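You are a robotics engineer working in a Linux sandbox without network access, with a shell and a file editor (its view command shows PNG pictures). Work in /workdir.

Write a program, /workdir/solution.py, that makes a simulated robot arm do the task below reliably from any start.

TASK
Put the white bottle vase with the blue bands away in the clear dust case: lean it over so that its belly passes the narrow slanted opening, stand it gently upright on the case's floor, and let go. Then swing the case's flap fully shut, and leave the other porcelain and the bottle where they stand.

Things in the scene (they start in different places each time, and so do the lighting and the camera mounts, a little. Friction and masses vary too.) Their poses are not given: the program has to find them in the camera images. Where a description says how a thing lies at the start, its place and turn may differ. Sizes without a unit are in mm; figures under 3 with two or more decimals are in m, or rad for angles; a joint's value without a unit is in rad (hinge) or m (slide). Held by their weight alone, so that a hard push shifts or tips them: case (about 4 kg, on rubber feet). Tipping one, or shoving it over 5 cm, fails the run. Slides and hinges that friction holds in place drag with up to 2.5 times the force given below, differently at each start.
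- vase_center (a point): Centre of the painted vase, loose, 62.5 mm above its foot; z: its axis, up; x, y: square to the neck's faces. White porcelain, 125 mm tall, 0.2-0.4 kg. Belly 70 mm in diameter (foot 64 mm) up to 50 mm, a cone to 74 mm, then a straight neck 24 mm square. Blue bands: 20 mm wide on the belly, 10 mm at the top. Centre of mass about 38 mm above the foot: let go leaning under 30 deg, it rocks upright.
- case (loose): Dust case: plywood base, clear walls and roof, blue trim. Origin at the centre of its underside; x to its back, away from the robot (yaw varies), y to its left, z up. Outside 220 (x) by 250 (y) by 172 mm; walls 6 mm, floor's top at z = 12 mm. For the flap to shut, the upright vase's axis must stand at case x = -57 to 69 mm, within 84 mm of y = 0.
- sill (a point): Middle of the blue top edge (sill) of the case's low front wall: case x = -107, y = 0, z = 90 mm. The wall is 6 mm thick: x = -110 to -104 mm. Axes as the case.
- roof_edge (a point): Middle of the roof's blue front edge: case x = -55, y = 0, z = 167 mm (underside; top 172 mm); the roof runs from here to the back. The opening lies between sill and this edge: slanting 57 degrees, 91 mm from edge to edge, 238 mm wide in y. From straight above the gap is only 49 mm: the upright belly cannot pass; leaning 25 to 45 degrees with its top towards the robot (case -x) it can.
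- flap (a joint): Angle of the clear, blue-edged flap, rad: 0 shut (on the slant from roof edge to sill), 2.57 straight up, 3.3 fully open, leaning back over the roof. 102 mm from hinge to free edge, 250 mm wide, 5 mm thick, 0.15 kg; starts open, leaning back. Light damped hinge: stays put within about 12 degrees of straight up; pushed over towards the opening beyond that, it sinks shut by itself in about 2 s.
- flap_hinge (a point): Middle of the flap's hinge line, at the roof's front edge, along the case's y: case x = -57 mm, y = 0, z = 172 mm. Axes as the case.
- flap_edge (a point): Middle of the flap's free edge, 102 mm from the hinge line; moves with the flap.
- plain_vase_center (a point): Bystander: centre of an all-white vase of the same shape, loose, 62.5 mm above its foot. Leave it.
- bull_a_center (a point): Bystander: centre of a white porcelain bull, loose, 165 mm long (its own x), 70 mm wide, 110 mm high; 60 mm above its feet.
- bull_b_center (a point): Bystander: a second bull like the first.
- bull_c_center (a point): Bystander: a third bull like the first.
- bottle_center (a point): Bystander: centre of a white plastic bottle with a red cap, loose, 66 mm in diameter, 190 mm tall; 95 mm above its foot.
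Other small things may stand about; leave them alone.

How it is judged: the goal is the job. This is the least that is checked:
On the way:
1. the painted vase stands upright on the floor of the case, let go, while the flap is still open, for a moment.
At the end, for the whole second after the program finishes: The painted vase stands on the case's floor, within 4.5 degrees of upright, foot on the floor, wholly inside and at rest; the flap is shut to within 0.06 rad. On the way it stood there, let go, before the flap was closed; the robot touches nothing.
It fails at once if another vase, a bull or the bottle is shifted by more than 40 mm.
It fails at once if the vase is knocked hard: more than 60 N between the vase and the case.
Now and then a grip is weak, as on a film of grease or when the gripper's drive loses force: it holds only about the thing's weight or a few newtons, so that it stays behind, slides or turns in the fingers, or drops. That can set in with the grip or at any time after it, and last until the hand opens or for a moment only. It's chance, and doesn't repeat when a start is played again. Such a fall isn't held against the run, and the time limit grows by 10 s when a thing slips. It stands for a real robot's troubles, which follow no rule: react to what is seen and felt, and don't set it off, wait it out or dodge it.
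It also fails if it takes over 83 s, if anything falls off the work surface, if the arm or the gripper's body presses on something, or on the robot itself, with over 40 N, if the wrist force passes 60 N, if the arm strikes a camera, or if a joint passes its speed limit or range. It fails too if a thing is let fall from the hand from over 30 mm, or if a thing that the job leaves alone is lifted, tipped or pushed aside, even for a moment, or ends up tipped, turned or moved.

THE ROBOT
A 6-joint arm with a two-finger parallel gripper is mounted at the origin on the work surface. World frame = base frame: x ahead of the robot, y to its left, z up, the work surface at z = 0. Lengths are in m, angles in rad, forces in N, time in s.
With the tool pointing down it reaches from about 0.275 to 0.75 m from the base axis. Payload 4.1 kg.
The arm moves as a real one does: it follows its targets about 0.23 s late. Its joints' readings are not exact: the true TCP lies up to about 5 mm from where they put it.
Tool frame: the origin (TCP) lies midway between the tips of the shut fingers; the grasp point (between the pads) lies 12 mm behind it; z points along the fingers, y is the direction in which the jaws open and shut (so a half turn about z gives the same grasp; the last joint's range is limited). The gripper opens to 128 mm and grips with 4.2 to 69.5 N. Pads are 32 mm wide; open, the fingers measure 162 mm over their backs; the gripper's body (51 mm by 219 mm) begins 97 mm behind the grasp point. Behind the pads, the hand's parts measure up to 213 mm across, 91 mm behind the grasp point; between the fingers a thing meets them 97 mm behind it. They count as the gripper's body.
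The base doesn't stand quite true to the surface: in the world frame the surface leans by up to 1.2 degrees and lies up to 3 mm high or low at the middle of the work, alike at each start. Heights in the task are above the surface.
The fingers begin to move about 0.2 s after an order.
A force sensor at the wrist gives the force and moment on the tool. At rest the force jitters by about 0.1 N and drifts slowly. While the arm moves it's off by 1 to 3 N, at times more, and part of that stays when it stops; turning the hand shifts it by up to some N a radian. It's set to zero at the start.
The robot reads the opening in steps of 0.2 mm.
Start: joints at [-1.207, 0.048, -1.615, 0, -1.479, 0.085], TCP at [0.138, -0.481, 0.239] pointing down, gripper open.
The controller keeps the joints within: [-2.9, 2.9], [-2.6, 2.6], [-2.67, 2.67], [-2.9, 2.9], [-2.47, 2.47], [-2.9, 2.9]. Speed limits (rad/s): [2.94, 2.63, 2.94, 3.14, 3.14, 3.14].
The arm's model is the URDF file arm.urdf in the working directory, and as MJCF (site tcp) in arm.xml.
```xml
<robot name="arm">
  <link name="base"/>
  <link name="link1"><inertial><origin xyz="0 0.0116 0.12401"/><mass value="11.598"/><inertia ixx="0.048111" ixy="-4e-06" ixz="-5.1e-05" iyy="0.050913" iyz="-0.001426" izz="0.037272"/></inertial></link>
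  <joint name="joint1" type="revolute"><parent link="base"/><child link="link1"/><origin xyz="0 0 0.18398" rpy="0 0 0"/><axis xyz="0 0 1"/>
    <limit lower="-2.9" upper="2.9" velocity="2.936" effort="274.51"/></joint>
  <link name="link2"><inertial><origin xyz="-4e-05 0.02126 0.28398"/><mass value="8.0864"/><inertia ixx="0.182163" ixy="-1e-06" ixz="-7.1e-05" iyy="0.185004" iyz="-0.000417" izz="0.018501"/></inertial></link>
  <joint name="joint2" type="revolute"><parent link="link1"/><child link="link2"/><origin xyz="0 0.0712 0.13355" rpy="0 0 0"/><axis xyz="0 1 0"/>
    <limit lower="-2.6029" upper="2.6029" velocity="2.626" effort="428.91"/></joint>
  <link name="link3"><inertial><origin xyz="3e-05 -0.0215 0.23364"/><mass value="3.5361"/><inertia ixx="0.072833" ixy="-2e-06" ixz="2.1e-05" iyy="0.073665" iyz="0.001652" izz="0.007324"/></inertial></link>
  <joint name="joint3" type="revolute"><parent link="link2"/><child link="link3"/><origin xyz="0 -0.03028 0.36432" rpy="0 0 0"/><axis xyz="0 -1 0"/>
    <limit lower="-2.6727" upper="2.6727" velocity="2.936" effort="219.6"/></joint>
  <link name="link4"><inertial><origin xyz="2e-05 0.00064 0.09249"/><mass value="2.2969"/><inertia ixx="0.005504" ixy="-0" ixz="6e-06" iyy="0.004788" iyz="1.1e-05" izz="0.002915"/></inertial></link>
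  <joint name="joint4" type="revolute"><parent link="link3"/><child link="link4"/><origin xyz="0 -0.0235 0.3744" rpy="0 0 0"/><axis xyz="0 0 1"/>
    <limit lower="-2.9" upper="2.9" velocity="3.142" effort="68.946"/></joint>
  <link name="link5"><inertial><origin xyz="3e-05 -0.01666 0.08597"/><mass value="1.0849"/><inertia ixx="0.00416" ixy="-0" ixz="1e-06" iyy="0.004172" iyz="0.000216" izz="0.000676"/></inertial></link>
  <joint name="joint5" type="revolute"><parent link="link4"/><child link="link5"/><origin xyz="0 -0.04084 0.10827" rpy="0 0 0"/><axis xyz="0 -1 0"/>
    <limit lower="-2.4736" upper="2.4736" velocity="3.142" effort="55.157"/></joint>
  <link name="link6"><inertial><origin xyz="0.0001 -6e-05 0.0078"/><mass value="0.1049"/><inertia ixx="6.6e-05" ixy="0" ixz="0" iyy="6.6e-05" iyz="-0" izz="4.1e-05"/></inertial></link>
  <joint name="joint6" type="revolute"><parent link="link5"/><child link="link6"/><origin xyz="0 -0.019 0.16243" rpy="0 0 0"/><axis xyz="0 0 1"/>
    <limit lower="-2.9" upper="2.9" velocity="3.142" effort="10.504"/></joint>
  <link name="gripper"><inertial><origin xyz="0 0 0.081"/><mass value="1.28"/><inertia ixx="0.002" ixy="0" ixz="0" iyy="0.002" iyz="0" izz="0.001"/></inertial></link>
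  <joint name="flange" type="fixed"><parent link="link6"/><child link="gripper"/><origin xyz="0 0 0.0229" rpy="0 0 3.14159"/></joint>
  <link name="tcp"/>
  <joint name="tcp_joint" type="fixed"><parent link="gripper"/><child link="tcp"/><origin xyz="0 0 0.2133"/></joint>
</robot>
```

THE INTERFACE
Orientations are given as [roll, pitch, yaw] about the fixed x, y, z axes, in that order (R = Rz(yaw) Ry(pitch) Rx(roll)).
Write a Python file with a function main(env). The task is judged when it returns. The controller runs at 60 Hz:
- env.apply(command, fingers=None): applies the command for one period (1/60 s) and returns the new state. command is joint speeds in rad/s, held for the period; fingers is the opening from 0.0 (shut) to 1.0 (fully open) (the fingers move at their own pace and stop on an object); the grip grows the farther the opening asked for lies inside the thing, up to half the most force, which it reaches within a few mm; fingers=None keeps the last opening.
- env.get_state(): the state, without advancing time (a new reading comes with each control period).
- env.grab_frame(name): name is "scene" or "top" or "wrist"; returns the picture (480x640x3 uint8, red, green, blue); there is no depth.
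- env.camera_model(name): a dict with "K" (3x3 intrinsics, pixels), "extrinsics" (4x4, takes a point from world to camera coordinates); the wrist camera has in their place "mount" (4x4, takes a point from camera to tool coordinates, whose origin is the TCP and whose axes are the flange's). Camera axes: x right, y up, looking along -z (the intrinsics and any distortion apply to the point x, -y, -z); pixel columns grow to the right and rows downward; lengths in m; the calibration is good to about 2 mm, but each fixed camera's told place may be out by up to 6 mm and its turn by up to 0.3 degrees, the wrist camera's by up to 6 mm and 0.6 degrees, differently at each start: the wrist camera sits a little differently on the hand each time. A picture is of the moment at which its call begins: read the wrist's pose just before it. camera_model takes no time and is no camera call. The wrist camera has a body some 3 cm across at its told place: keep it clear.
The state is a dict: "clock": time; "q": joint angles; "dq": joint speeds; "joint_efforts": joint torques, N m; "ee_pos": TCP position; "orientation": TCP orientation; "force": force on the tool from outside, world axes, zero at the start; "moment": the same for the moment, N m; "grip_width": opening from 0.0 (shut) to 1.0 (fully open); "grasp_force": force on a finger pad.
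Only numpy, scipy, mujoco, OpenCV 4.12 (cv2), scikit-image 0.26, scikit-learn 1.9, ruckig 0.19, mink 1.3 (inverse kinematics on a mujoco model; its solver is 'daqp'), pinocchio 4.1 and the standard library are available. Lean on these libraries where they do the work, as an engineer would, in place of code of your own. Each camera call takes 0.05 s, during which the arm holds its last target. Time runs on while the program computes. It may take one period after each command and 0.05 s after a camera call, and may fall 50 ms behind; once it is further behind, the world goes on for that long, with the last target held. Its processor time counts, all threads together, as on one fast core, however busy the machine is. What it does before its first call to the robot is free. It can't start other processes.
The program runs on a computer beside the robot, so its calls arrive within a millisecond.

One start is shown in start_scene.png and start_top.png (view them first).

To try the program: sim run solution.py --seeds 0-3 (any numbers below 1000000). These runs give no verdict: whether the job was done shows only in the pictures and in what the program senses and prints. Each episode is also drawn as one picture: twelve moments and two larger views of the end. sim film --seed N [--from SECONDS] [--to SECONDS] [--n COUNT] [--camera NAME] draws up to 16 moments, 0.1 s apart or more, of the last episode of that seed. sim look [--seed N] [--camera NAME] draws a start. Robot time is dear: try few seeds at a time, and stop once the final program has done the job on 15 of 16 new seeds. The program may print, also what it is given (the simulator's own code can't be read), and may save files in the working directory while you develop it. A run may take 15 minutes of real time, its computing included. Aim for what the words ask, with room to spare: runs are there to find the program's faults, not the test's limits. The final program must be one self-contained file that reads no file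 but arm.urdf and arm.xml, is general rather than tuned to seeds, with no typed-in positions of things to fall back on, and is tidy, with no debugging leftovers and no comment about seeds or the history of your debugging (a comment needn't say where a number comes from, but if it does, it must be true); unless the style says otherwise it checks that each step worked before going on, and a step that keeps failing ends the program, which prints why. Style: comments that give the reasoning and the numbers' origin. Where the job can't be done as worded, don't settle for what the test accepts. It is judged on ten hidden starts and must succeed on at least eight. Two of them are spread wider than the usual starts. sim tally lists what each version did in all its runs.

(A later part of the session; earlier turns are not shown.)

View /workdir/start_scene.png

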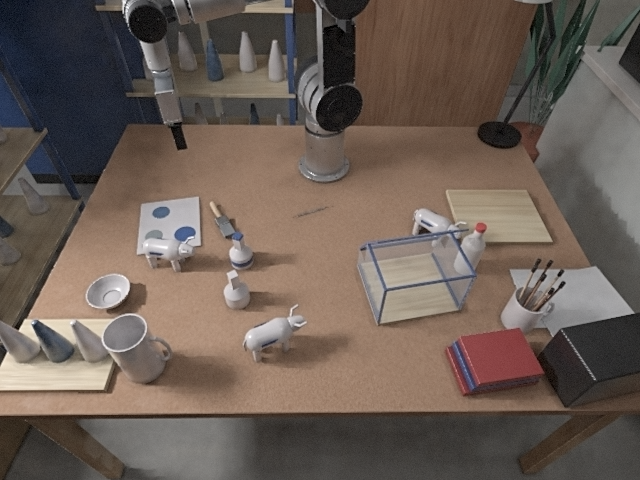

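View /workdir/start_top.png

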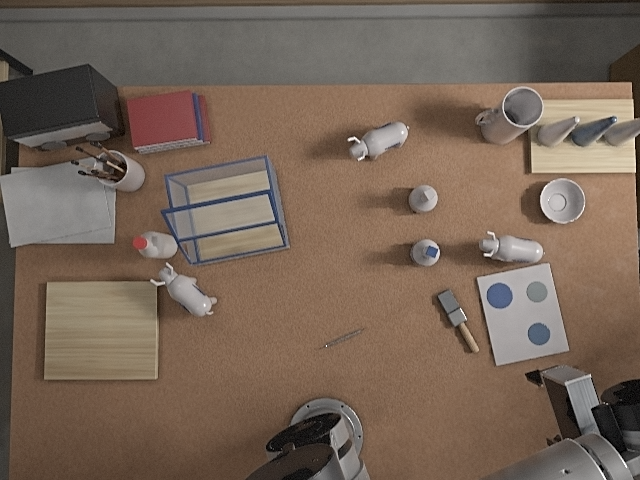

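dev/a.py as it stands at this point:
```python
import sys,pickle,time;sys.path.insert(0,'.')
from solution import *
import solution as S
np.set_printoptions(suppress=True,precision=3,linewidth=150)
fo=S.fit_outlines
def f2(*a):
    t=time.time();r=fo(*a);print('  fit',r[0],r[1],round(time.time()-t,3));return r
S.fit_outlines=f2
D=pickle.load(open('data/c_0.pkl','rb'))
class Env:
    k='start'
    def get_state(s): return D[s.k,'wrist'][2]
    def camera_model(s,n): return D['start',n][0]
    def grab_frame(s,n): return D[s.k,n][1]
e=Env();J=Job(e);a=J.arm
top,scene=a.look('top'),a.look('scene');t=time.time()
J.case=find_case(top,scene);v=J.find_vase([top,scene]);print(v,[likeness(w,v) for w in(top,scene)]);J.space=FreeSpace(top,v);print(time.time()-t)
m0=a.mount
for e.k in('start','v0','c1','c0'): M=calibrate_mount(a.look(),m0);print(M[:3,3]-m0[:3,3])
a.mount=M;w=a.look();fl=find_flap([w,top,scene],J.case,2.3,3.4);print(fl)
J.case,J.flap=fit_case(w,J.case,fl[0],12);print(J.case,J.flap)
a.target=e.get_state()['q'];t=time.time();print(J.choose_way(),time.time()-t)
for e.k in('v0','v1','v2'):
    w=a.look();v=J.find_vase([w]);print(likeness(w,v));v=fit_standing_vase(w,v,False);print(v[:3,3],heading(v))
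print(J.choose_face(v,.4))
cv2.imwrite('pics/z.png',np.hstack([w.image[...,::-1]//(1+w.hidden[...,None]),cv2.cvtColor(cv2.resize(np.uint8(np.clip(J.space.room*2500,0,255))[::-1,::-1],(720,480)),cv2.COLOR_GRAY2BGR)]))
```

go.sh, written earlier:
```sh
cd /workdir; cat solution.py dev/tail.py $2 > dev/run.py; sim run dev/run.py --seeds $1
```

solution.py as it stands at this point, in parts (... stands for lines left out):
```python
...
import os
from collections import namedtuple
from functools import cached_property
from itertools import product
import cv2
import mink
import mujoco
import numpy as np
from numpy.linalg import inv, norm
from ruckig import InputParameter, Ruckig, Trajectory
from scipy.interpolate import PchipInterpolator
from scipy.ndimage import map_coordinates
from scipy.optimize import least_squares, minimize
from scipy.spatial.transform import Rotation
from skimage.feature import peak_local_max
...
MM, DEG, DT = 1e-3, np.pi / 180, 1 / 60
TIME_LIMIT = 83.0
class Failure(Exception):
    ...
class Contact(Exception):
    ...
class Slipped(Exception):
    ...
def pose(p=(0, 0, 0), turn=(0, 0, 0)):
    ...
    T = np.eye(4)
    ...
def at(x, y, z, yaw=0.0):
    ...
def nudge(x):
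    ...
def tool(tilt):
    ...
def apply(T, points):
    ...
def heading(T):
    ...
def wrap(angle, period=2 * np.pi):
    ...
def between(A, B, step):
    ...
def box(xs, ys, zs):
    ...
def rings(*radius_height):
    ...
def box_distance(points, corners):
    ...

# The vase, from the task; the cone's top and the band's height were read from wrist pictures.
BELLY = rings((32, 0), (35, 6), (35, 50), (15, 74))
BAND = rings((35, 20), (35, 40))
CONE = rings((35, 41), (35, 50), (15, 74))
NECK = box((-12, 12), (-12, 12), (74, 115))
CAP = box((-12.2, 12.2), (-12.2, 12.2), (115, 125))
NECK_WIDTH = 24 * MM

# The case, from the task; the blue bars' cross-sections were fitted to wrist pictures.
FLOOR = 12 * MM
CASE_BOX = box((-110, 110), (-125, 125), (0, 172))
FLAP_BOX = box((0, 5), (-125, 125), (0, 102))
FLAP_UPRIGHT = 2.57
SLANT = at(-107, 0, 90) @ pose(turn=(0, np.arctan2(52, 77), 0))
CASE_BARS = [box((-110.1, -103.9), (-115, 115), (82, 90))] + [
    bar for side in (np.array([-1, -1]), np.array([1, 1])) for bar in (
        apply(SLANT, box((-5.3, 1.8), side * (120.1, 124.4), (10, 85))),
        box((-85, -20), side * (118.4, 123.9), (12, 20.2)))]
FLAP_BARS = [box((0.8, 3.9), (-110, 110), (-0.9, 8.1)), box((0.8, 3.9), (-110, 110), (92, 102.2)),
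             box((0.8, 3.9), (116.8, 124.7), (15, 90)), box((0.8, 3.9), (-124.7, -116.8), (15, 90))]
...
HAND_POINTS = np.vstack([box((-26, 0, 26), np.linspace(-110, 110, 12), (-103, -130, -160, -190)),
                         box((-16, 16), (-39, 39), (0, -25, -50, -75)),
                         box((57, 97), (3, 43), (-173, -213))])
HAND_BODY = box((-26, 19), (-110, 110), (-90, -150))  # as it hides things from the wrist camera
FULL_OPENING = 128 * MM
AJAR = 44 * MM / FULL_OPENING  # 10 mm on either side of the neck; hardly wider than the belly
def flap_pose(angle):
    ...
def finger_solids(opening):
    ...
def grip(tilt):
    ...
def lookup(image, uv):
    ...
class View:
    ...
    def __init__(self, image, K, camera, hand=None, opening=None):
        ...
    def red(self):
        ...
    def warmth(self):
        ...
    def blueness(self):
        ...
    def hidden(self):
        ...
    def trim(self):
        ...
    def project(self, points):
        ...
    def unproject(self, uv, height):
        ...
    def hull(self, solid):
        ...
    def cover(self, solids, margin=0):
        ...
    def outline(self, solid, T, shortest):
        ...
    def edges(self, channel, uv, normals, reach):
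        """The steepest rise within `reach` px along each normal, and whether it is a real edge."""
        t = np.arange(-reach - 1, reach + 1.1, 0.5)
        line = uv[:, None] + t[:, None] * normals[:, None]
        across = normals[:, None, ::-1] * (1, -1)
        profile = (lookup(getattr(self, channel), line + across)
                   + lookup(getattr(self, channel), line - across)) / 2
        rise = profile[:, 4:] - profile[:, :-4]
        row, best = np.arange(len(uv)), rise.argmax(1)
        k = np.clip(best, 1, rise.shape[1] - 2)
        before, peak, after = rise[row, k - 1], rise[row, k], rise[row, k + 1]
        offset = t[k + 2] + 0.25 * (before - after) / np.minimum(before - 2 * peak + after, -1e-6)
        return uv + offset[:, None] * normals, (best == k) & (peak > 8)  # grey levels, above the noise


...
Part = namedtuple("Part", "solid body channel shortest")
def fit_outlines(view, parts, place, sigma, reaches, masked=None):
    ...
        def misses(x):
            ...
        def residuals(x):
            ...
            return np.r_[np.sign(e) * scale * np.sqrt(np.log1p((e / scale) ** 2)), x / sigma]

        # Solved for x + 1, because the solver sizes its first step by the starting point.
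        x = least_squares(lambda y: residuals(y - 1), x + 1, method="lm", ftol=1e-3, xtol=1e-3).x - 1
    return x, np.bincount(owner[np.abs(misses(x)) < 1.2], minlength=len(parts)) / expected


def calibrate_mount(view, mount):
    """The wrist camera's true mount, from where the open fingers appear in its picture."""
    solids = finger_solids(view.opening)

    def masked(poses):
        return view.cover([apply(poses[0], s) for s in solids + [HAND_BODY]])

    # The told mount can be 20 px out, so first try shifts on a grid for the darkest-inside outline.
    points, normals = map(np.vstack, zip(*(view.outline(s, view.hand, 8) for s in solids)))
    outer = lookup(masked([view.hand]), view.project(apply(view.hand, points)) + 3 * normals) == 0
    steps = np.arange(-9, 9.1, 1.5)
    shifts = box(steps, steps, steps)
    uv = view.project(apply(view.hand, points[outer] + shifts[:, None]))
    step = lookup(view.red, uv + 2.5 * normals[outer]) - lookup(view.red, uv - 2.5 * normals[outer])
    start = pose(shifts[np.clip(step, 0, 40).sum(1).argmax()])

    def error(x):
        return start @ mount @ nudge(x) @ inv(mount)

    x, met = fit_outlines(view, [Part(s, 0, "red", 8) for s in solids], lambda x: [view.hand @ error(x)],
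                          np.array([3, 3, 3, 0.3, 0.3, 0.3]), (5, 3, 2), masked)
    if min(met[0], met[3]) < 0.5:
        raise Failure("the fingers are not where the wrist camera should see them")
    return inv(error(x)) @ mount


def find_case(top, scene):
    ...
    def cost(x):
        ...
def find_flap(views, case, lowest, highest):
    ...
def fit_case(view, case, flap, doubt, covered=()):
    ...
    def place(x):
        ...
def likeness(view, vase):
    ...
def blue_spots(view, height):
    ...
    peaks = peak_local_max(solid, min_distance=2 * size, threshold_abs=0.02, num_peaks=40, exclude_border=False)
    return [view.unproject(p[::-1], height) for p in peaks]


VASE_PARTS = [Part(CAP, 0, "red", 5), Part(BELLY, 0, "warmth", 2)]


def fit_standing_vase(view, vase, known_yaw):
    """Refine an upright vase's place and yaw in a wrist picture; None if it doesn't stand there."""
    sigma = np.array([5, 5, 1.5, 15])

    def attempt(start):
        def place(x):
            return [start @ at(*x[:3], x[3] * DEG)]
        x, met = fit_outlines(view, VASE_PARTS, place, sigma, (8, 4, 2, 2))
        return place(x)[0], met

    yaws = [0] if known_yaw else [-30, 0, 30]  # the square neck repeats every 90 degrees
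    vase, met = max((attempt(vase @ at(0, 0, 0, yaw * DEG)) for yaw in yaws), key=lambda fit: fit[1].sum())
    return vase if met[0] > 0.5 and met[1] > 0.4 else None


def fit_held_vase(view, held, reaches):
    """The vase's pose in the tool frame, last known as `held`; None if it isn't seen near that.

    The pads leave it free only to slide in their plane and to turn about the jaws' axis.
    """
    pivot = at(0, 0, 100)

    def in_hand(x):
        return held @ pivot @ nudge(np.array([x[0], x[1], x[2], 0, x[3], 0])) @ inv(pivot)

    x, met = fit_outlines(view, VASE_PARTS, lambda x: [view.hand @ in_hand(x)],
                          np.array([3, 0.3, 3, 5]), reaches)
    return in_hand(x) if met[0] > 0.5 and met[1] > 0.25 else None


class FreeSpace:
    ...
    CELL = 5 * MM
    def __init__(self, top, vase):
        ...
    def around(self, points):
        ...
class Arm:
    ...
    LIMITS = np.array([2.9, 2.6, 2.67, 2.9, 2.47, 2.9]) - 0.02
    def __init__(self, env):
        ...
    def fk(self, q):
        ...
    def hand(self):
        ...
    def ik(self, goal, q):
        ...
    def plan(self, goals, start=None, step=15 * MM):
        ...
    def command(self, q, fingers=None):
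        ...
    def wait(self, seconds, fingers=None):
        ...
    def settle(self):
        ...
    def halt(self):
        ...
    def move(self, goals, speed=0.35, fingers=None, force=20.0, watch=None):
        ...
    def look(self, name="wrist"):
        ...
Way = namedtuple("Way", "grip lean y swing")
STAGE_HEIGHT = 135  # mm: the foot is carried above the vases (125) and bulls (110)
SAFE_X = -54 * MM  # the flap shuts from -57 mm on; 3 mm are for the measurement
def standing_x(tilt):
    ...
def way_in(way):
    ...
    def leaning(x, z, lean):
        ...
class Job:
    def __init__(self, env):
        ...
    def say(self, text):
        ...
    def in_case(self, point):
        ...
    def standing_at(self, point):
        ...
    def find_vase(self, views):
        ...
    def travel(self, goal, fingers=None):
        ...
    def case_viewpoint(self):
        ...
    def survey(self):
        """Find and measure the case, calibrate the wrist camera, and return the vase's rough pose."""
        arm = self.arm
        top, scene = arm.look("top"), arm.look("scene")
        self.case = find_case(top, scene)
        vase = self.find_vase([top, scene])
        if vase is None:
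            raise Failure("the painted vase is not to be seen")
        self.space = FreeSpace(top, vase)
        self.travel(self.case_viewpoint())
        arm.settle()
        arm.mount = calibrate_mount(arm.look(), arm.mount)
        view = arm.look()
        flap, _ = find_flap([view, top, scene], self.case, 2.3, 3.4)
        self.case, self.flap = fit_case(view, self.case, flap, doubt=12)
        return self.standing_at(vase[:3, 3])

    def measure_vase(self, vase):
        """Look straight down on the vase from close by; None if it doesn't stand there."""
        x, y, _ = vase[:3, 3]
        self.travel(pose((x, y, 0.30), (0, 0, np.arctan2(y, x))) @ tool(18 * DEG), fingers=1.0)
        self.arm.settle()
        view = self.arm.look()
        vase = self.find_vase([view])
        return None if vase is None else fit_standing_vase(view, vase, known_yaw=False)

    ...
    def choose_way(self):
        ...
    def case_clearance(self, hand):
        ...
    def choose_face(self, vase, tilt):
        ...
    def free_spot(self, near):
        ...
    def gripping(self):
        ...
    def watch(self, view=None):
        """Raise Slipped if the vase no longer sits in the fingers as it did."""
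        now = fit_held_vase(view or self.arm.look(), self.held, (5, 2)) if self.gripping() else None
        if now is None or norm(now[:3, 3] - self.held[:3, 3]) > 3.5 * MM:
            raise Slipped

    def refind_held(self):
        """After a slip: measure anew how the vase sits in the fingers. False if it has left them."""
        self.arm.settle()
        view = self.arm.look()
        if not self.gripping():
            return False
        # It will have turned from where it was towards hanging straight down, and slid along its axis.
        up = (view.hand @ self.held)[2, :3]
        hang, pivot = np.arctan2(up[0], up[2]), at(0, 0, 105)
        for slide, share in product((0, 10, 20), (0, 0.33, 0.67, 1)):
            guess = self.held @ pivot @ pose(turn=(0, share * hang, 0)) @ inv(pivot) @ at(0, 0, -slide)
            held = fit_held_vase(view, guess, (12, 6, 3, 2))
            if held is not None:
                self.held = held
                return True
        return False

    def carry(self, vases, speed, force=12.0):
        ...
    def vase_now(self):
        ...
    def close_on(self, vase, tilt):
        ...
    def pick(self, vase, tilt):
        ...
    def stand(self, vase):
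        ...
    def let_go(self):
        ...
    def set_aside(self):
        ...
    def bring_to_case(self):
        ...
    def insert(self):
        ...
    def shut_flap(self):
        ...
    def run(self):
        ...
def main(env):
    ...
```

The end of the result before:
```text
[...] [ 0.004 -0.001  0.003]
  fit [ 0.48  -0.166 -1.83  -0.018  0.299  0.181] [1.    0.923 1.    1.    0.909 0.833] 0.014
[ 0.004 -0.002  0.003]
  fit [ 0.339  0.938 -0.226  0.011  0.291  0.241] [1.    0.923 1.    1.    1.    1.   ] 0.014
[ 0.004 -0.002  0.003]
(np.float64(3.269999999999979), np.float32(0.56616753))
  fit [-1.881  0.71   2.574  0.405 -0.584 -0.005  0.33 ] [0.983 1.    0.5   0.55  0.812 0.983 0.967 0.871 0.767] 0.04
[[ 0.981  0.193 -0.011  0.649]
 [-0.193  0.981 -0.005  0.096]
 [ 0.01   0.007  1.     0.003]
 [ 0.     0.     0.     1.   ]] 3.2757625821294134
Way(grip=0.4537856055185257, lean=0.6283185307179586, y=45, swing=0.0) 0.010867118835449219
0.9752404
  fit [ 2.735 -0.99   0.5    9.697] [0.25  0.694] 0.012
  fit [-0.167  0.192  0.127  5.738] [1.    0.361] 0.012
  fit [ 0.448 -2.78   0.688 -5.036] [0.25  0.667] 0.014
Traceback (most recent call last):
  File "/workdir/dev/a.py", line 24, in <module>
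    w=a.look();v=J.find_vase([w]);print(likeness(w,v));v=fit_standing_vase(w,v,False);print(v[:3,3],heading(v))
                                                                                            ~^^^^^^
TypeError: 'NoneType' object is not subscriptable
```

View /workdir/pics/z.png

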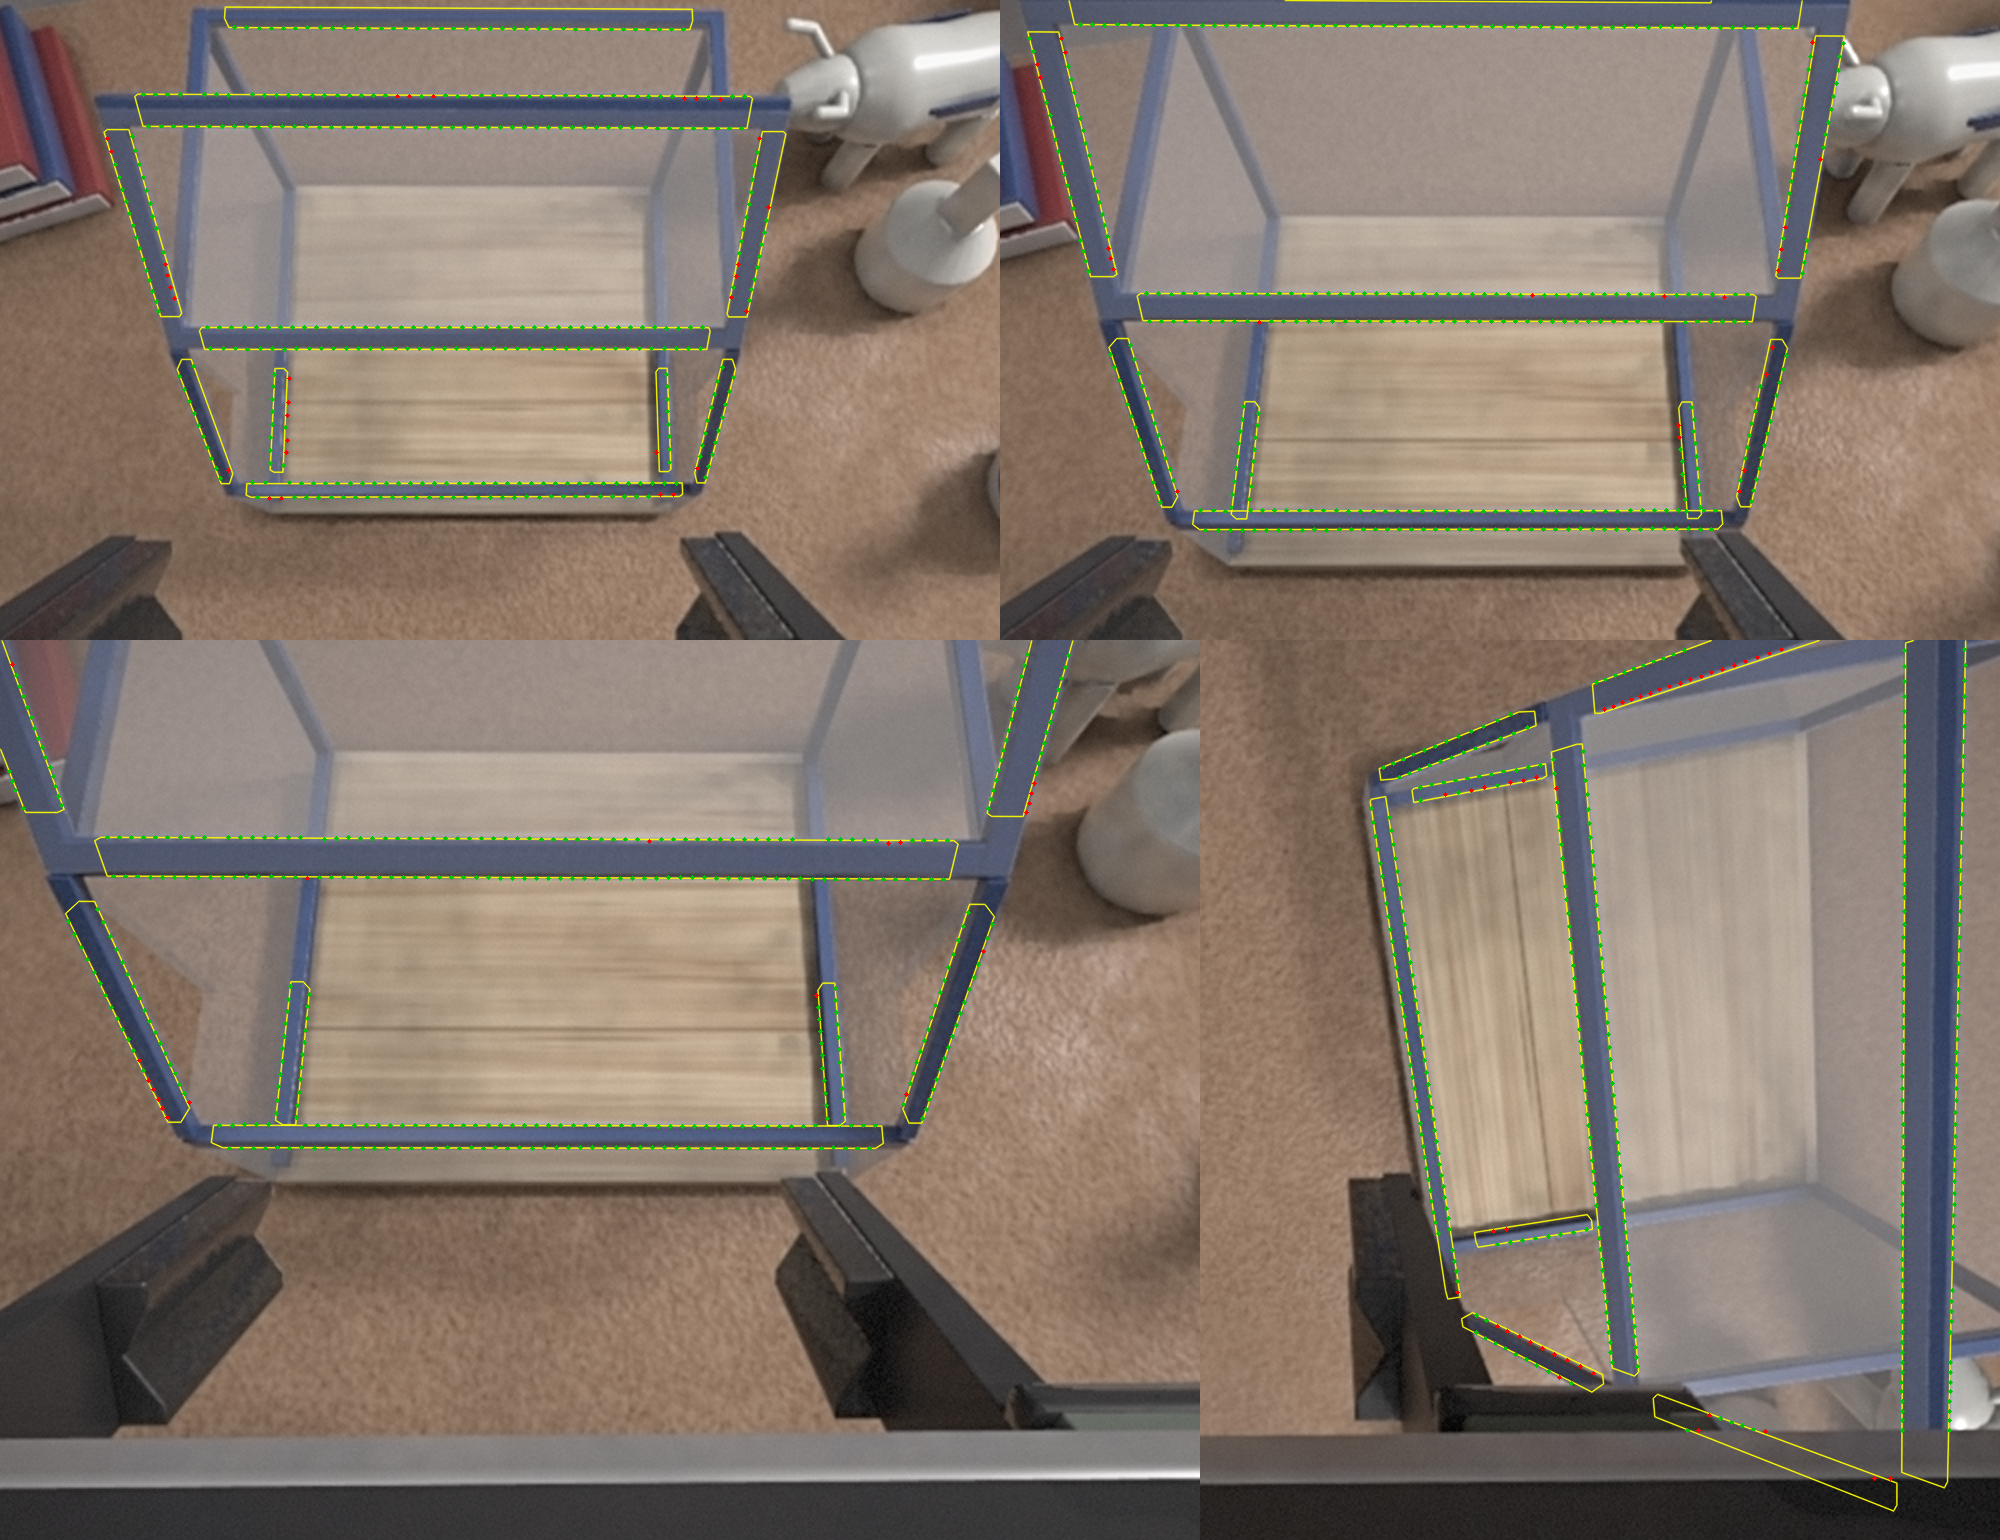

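```bash
cd /workdir; head -n 21 dev/a.py > dev/b.py; cat >> dev/b.py <<'E'
S.fit_outlines=fo;out=[]
for e.k in('v0','v1','v2'):
    w=a.look();v=J.find_vase([w]);v=v@at(0,0,0,.1)
    pl=lambda x:[v@at(0,0,125)@nudge(x)@at(0,0,-125)]
    x,met=fo(w,VASE_PARTS,pl,np.array([5,5,5,5,5,10]),(8,4,2,2));T=pl(x)[0];print(x,met,T[:3,2]/DEG,T[:3,3])
    c=np.int32(w.project(T[:3,3]));o=c-60
    row=[]
    for im in (w.image[...,::-1],cv2.cvtColor(np.uint8(np.clip(128+w.warmth*1.5,0,255)),cv2.COLOR_GRAY2BGR)):
        im=cv2.resize(im[o[1]:o[1]+120,o[0]:o[0]+120],None,fx=5,fy=5,interpolation=cv2.INTER_NEAREST)
        for sd in(CAP,BELLY): cv2.polylines(im,[np.int32(((cv2.convexHull(np.float32(w.project(apply(T,sd))))-o+.5)*5-.5)*16)],True,(0,0,255),1,cv2.LINE_AA,4)
        row.append(im)
    out.append(np.vstack(row))
cv2.imwrite('pics/z.png',np.hstack(out))
E
python dev/b.py | tail -3
```

View /workdir/pics/z.png

```text
[-0.325  0.194  2.684 -1.555 -1.147  0.324] [1.    0.711] [-1.651  1.369 57.256] [ 0.49  -0.25   0.003]
[-0.175 -0.075  2.367 -1.382 -0.863 -0.121] [1.    0.722] [-1.378  1.173 57.267] [ 0.489 -0.25   0.002]
[-0.167 -0.089  2.474 -1.148 -0.896 -0.037] [1.    0.667] [-1.434  0.943 57.27 ] [ 0.489 -0.25   0.002]
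```

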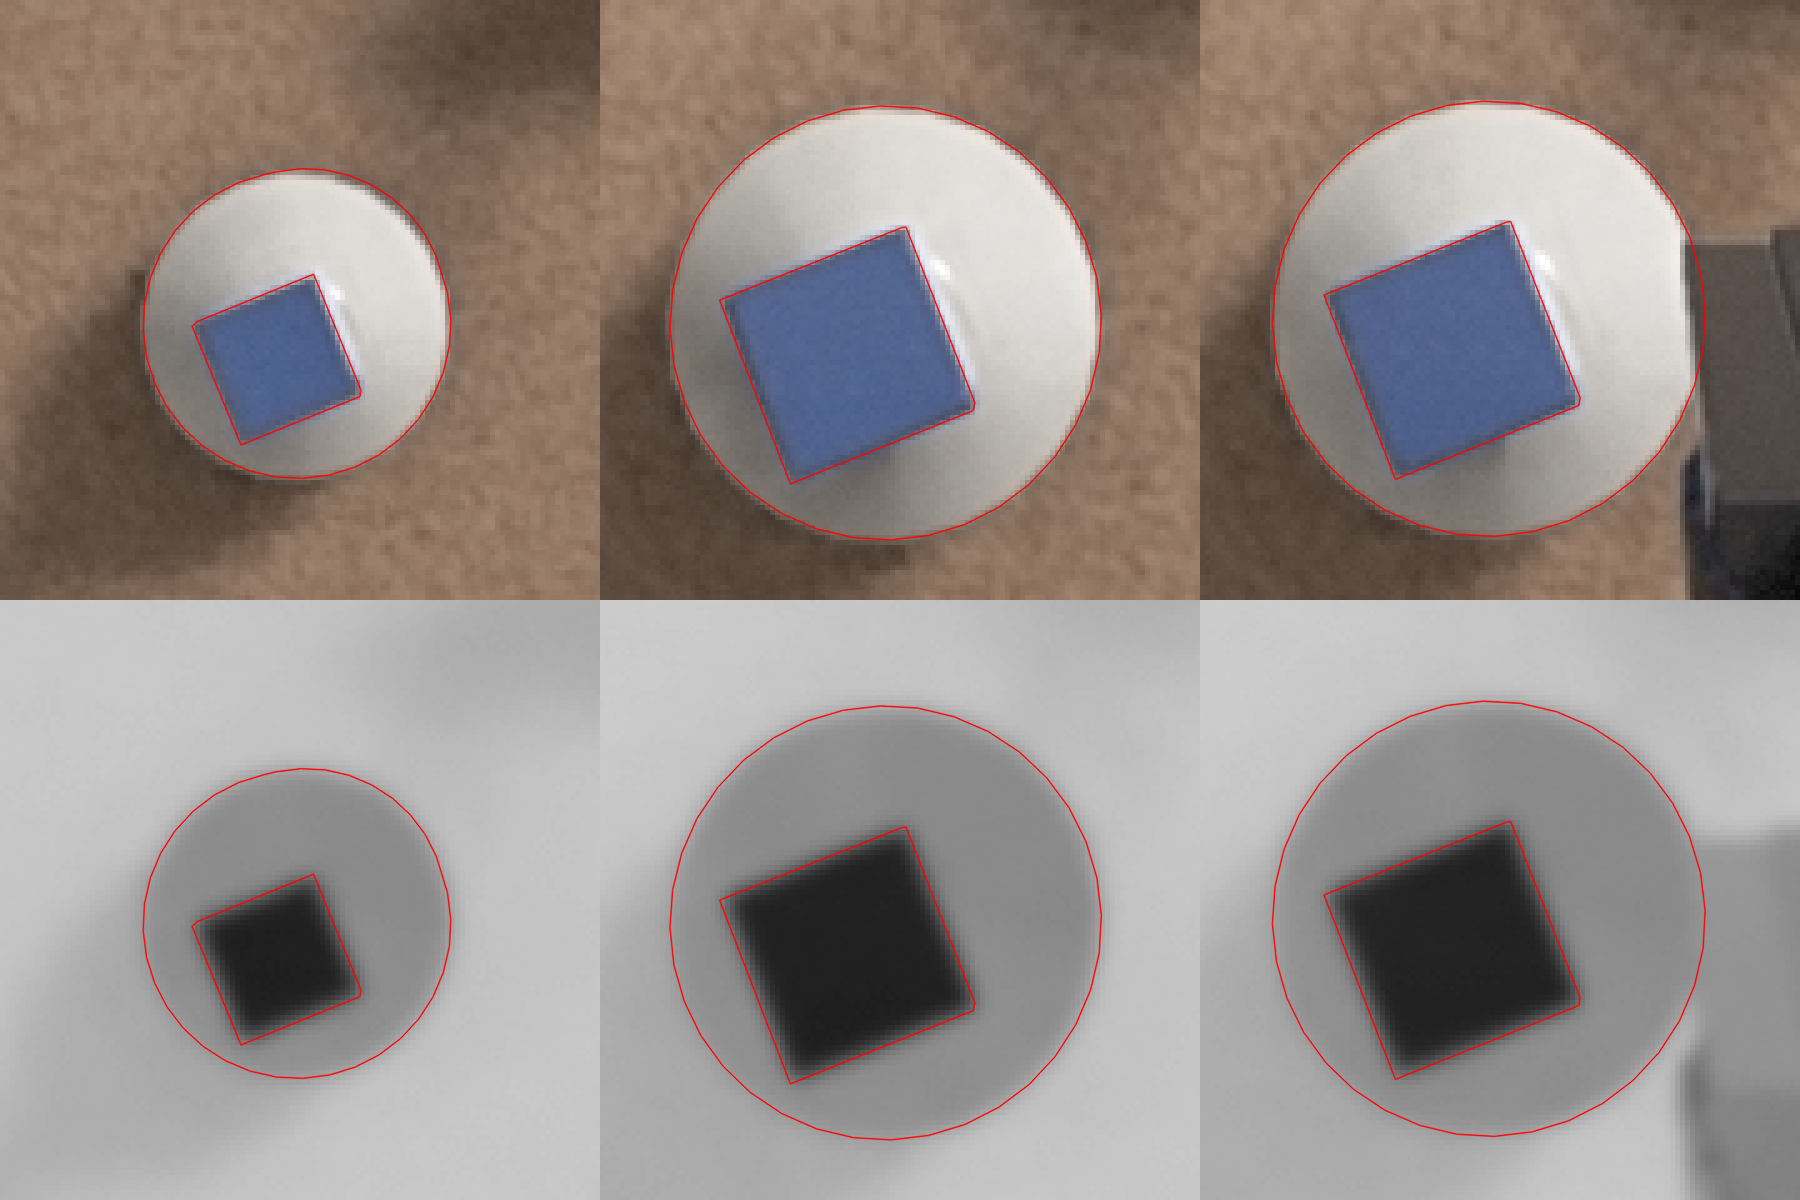

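```bash
cd /workdir; python - <<'E'
s=open('solution.py').read()
s=s.replace("        return uv + offset[:, None] * normals, (best == k) & (peak > 8)  # grey levels, above the noise","        noise = 8 if channel == \"red\" else 4  # grey levels; colour is smoother than brightness\n        return uv + offset[:, None] * normals, (best == k) & (peak > noise)")
s=s.replace('''    sigma = np.array([5, 5, 1.5, 15])

    def attempt(start):
        def place(x):
            return [start @ at(*x[:3], x[3] * DEG)]
''','''    sigma = np.array([5, 5, 1.5, 0.7, 0.7, 15])

    def attempt(start):
        def place(x):
            return [start @ GRIP_HEIGHT @ nudge(x) @ inv(GRIP_HEIGHT)]
''')
s=s.replace('''    pivot = at(0, 0, 100)

    def in_hand(x):
        return held @ pivot @ nudge(np.array([x[0], x[1], x[2], 0, x[3], 0])) @ inv(pivot)
''','''    def in_hand(x):
        return held @ GRIP_HEIGHT @ nudge(x) @ inv(GRIP_HEIGHT)
''').replace("np.array([3, 0.3, 3, 5]), reaches","np.array([3, 0.3, 3, 0.3, 5, 1]), reaches")
s=s.replace("NECK_WIDTH = 24 * MM","NECK_WIDTH = 24 * MM\nGRIP_HEIGHT = at(0, 0, 105)  # the middle of the pads' hold, about which a slipping vase turns")
s=s.replace("hang, pivot = np.arctan2(up[0], up[2]), at(0, 0, 105)","hang = np.arctan2(up[0], up[2])").replace("self.held @ pivot @ pose(turn=(0, share * hang, 0)) @ inv(pivot)","self.held @ GRIP_HEIGHT @ pose(turn=(0, share * hang, 0)) @ inv(GRIP_HEIGHT)")
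open('solution.py','w').write(s)
E
python dev/a.py | tail -22; cat > dev/show.py <<'E'
import sys,pickle;sys.path.insert(0,'.')
from solution import *
np.set_printoptions(suppress=True,precision=2,linewidth=170)
R=pickle.load(open(f'data/r_{sys.argv[1]}.pkl','rb'));F=R['frames']
mount=None;ims={}
def hand(st): return pose(st['ee_pos'],Rotation.from_euler('xyz',st['orientation']).as_rotvec())
for name,i,r,t,met in R['fits']:
    n,m,st,im=F[i];H=hand(st);sol=[];txt=''
    if name=='calibrate_mount': mount=r;txt=(r-m['mount'])[:3,3]*1e3
    elif name=='fit_case': sol=[apply(r[0],b) for b in CASE_BARS]+[apply(r[0]@flap_pose(r[1]),b) for b in FLAP_BARS];txt=f"{r[0][:3,3]*1e3} up{r[0][:2,2]/DEG} yaw {heading(r[0])/DEG:.1f} flap {r[1]:.2f}";C=r[0]
    elif name=='fit_standing_vase' and r is not None: sol=[apply(r,s) for s in(CAP,BELLY)];txt=f"{r[:3,3]*1e3} up{r[:2,2]/DEG} incase {(inv(C)@r)[:3,3]*1e3}"
    elif name=='fit_held_vase' and r is not None:
        sol=[apply(H@r,s) for s in(CAP,BELLY)];g=inv(r);txt=f"tcp {g[:3,3]*1e3} tilt {np.arctan2(g[0,2],-g[2,2])/DEG:.1f} foot {(inv(C)@H@r)[:3,3]*1e3} w {st['grip_width']*128:.1f} g {st['grasp_force']:.0f} F {st['force']}"
    elif name=='find_flap': txt=np.array(r)
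    if '-q' not in sys.argv or name!='fit_held_vase': print(i,f"{st['clock']:.1f}",name,txt,met if name!='find_flap' else '',f'{t*1e3:.0f}ms')
    if sol:
        im=ims.setdefault(i,im[...,::-1].copy());v=View(im,m['K'],H@mount)
        for s in sol: cv2.polylines(im,[np.int32(cv2.convexHull(np.float32(v.project(s)))*16)],True,(0,0,255),1,cv2.LINE_AA,4)
idx=[int(a) for a in sys.argv[2:] if a!='-q'] or list(np.linspace(2,len(F)-1,12).astype(int))
print('frames',len(F))
I=[]
for i in idx:
    im=ims.get(i%len(F),F[i][3][...,::-1].copy());cv2.putText(im,f"{i} {F[i][2]['clock']:.1f}",(5,470),0,.8,(0,255,255),2);I.append(im)
while len(I)%3: I.append(I[0]*0)
cv2.imwrite('pics/z.png',np.vstack([np.hstack(I[i:i+3]) for i in range(0,len(I),3)]))
E
bash dev/go.sh 0; python dev/show.py 0
```

View /workdir/pics/z.png

```text
 [ 0.01   0.007  1.     0.003]
 [ 0.     0.     0.     1.   ]] 3.2757625821294134
Way(grip=0.4537856055185257, lean=0.6283185307179586, y=45, swing=0.0) 0.019523143768310547
0.9752404
  fit [ 3.014 -0.584  1.137 -0.212  0.498  2.628] [0.25  0.917] 0.042
  fit [ 0.036 -0.251  1.317 -1.063 -0.991  5.84 ] [1.    0.974] 0.027
  fit [  0.068  -1.208   1.258  -0.823  -0.368 -12.683] [0.5   0.972] 0.041
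[ 0.489 -0.249  0.001] -0.09249733407315215
0.9804025
  fit [ 1.529 -0.602  1.286 -0.271 -0.275  8.332] [0.25 1.  ] 0.031
  fit [ 0.198 -0.485  1.632 -1.121 -0.791  5.438] [1. 1.] 0.02
  fit [ -0.348  -1.266   1.466  -0.628  -0.539 -16.137] [0.458 1.   ] 0.027
[ 0.489 -0.25   0.002] -0.09952713395669902
0.95560116
  fit [ 1.418 -1.     1.392  0.231 -0.277  8.495] [0.292 1.   ] 0.036
  fit [ 0.226 -0.347  1.348 -0.83  -0.848  5.531] [1. 1.] 0.026
  fit [ -0.062  -0.429   1.582  -1.035  -0.538 -23.806] [1. 1.] 0.028
[ 0.489 -0.249  0.001] -0.09792435424438575
[[ 0.995  0.098 -0.024  0.489]
 [-0.098  0.995  0.012 -0.249]
 [ 0.025 -0.009  1.     0.001]
 [ 0.     0.     0.     1.   ]]
seed 0: ran (11.39 s, 0.33 s of it while the program computed)
  peaks (forces smoothed over 0.04 s; joint_speed as a share of its limit): {'wrist_N': 8.46, 'joint_speed': 0.46}
  printed:
      3.2 s  [0.648 0.096 0.003] -0.19 3.27 [ 0.45  0.63 45.    0.  ]
    Stopped: [  1.95969976   0.13604568 -12.21059522]
    rec 0
seed 0 drawn, picture: /workdir/pics/film_11_0.png
1 run
1 0.1 find_case  None 67ms
2 3.1 calibrate_mount [ 3.62 -1.83  2.54] [1.   0.92 0.83 1.   1.   1.  ] 88ms
3 3.2 find_flap [3.27 0.57]  13ms
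3 3.2 fit_case [648.49  96.41   3.33] up[-0.59 -0.35] yaw -11.1 flap 3.27 [0.98 1.   0.56 0.65 0.62 1.   0.97 0.83 0.77] 56ms
4 5.6 fit_standing_vase [ 489.37 -249.06    0.86] up[-1.3   0.83] incase [ -89.84 -369.59    1.29] [0.44 0.97] 88ms
5 7.5 fit_standing_vase [ 487.88 -250.87    2.11] up[-1.07  0.95] incase [ -90.95 -371.65    2.57] [1. 1.] 12ms
6 9.6 fit_held_vase tcp [ 0.8  -0.17 83.53] tilt 26.3 foot [ -91.6  -371.72    4.9 ] w 23.8 g 35 F [-2.92  0.1   7.8 ] [1.   0.93] 22ms
7 9.9 fit_held_vase tcp [ 0.92 -0.15 82.77] tilt 26.4 foot [ -91.79 -371.73    5.68] w 23.8 g 35 F [-2.57  0.12  5.59] [1.   0.93] 12ms
frames 8
```

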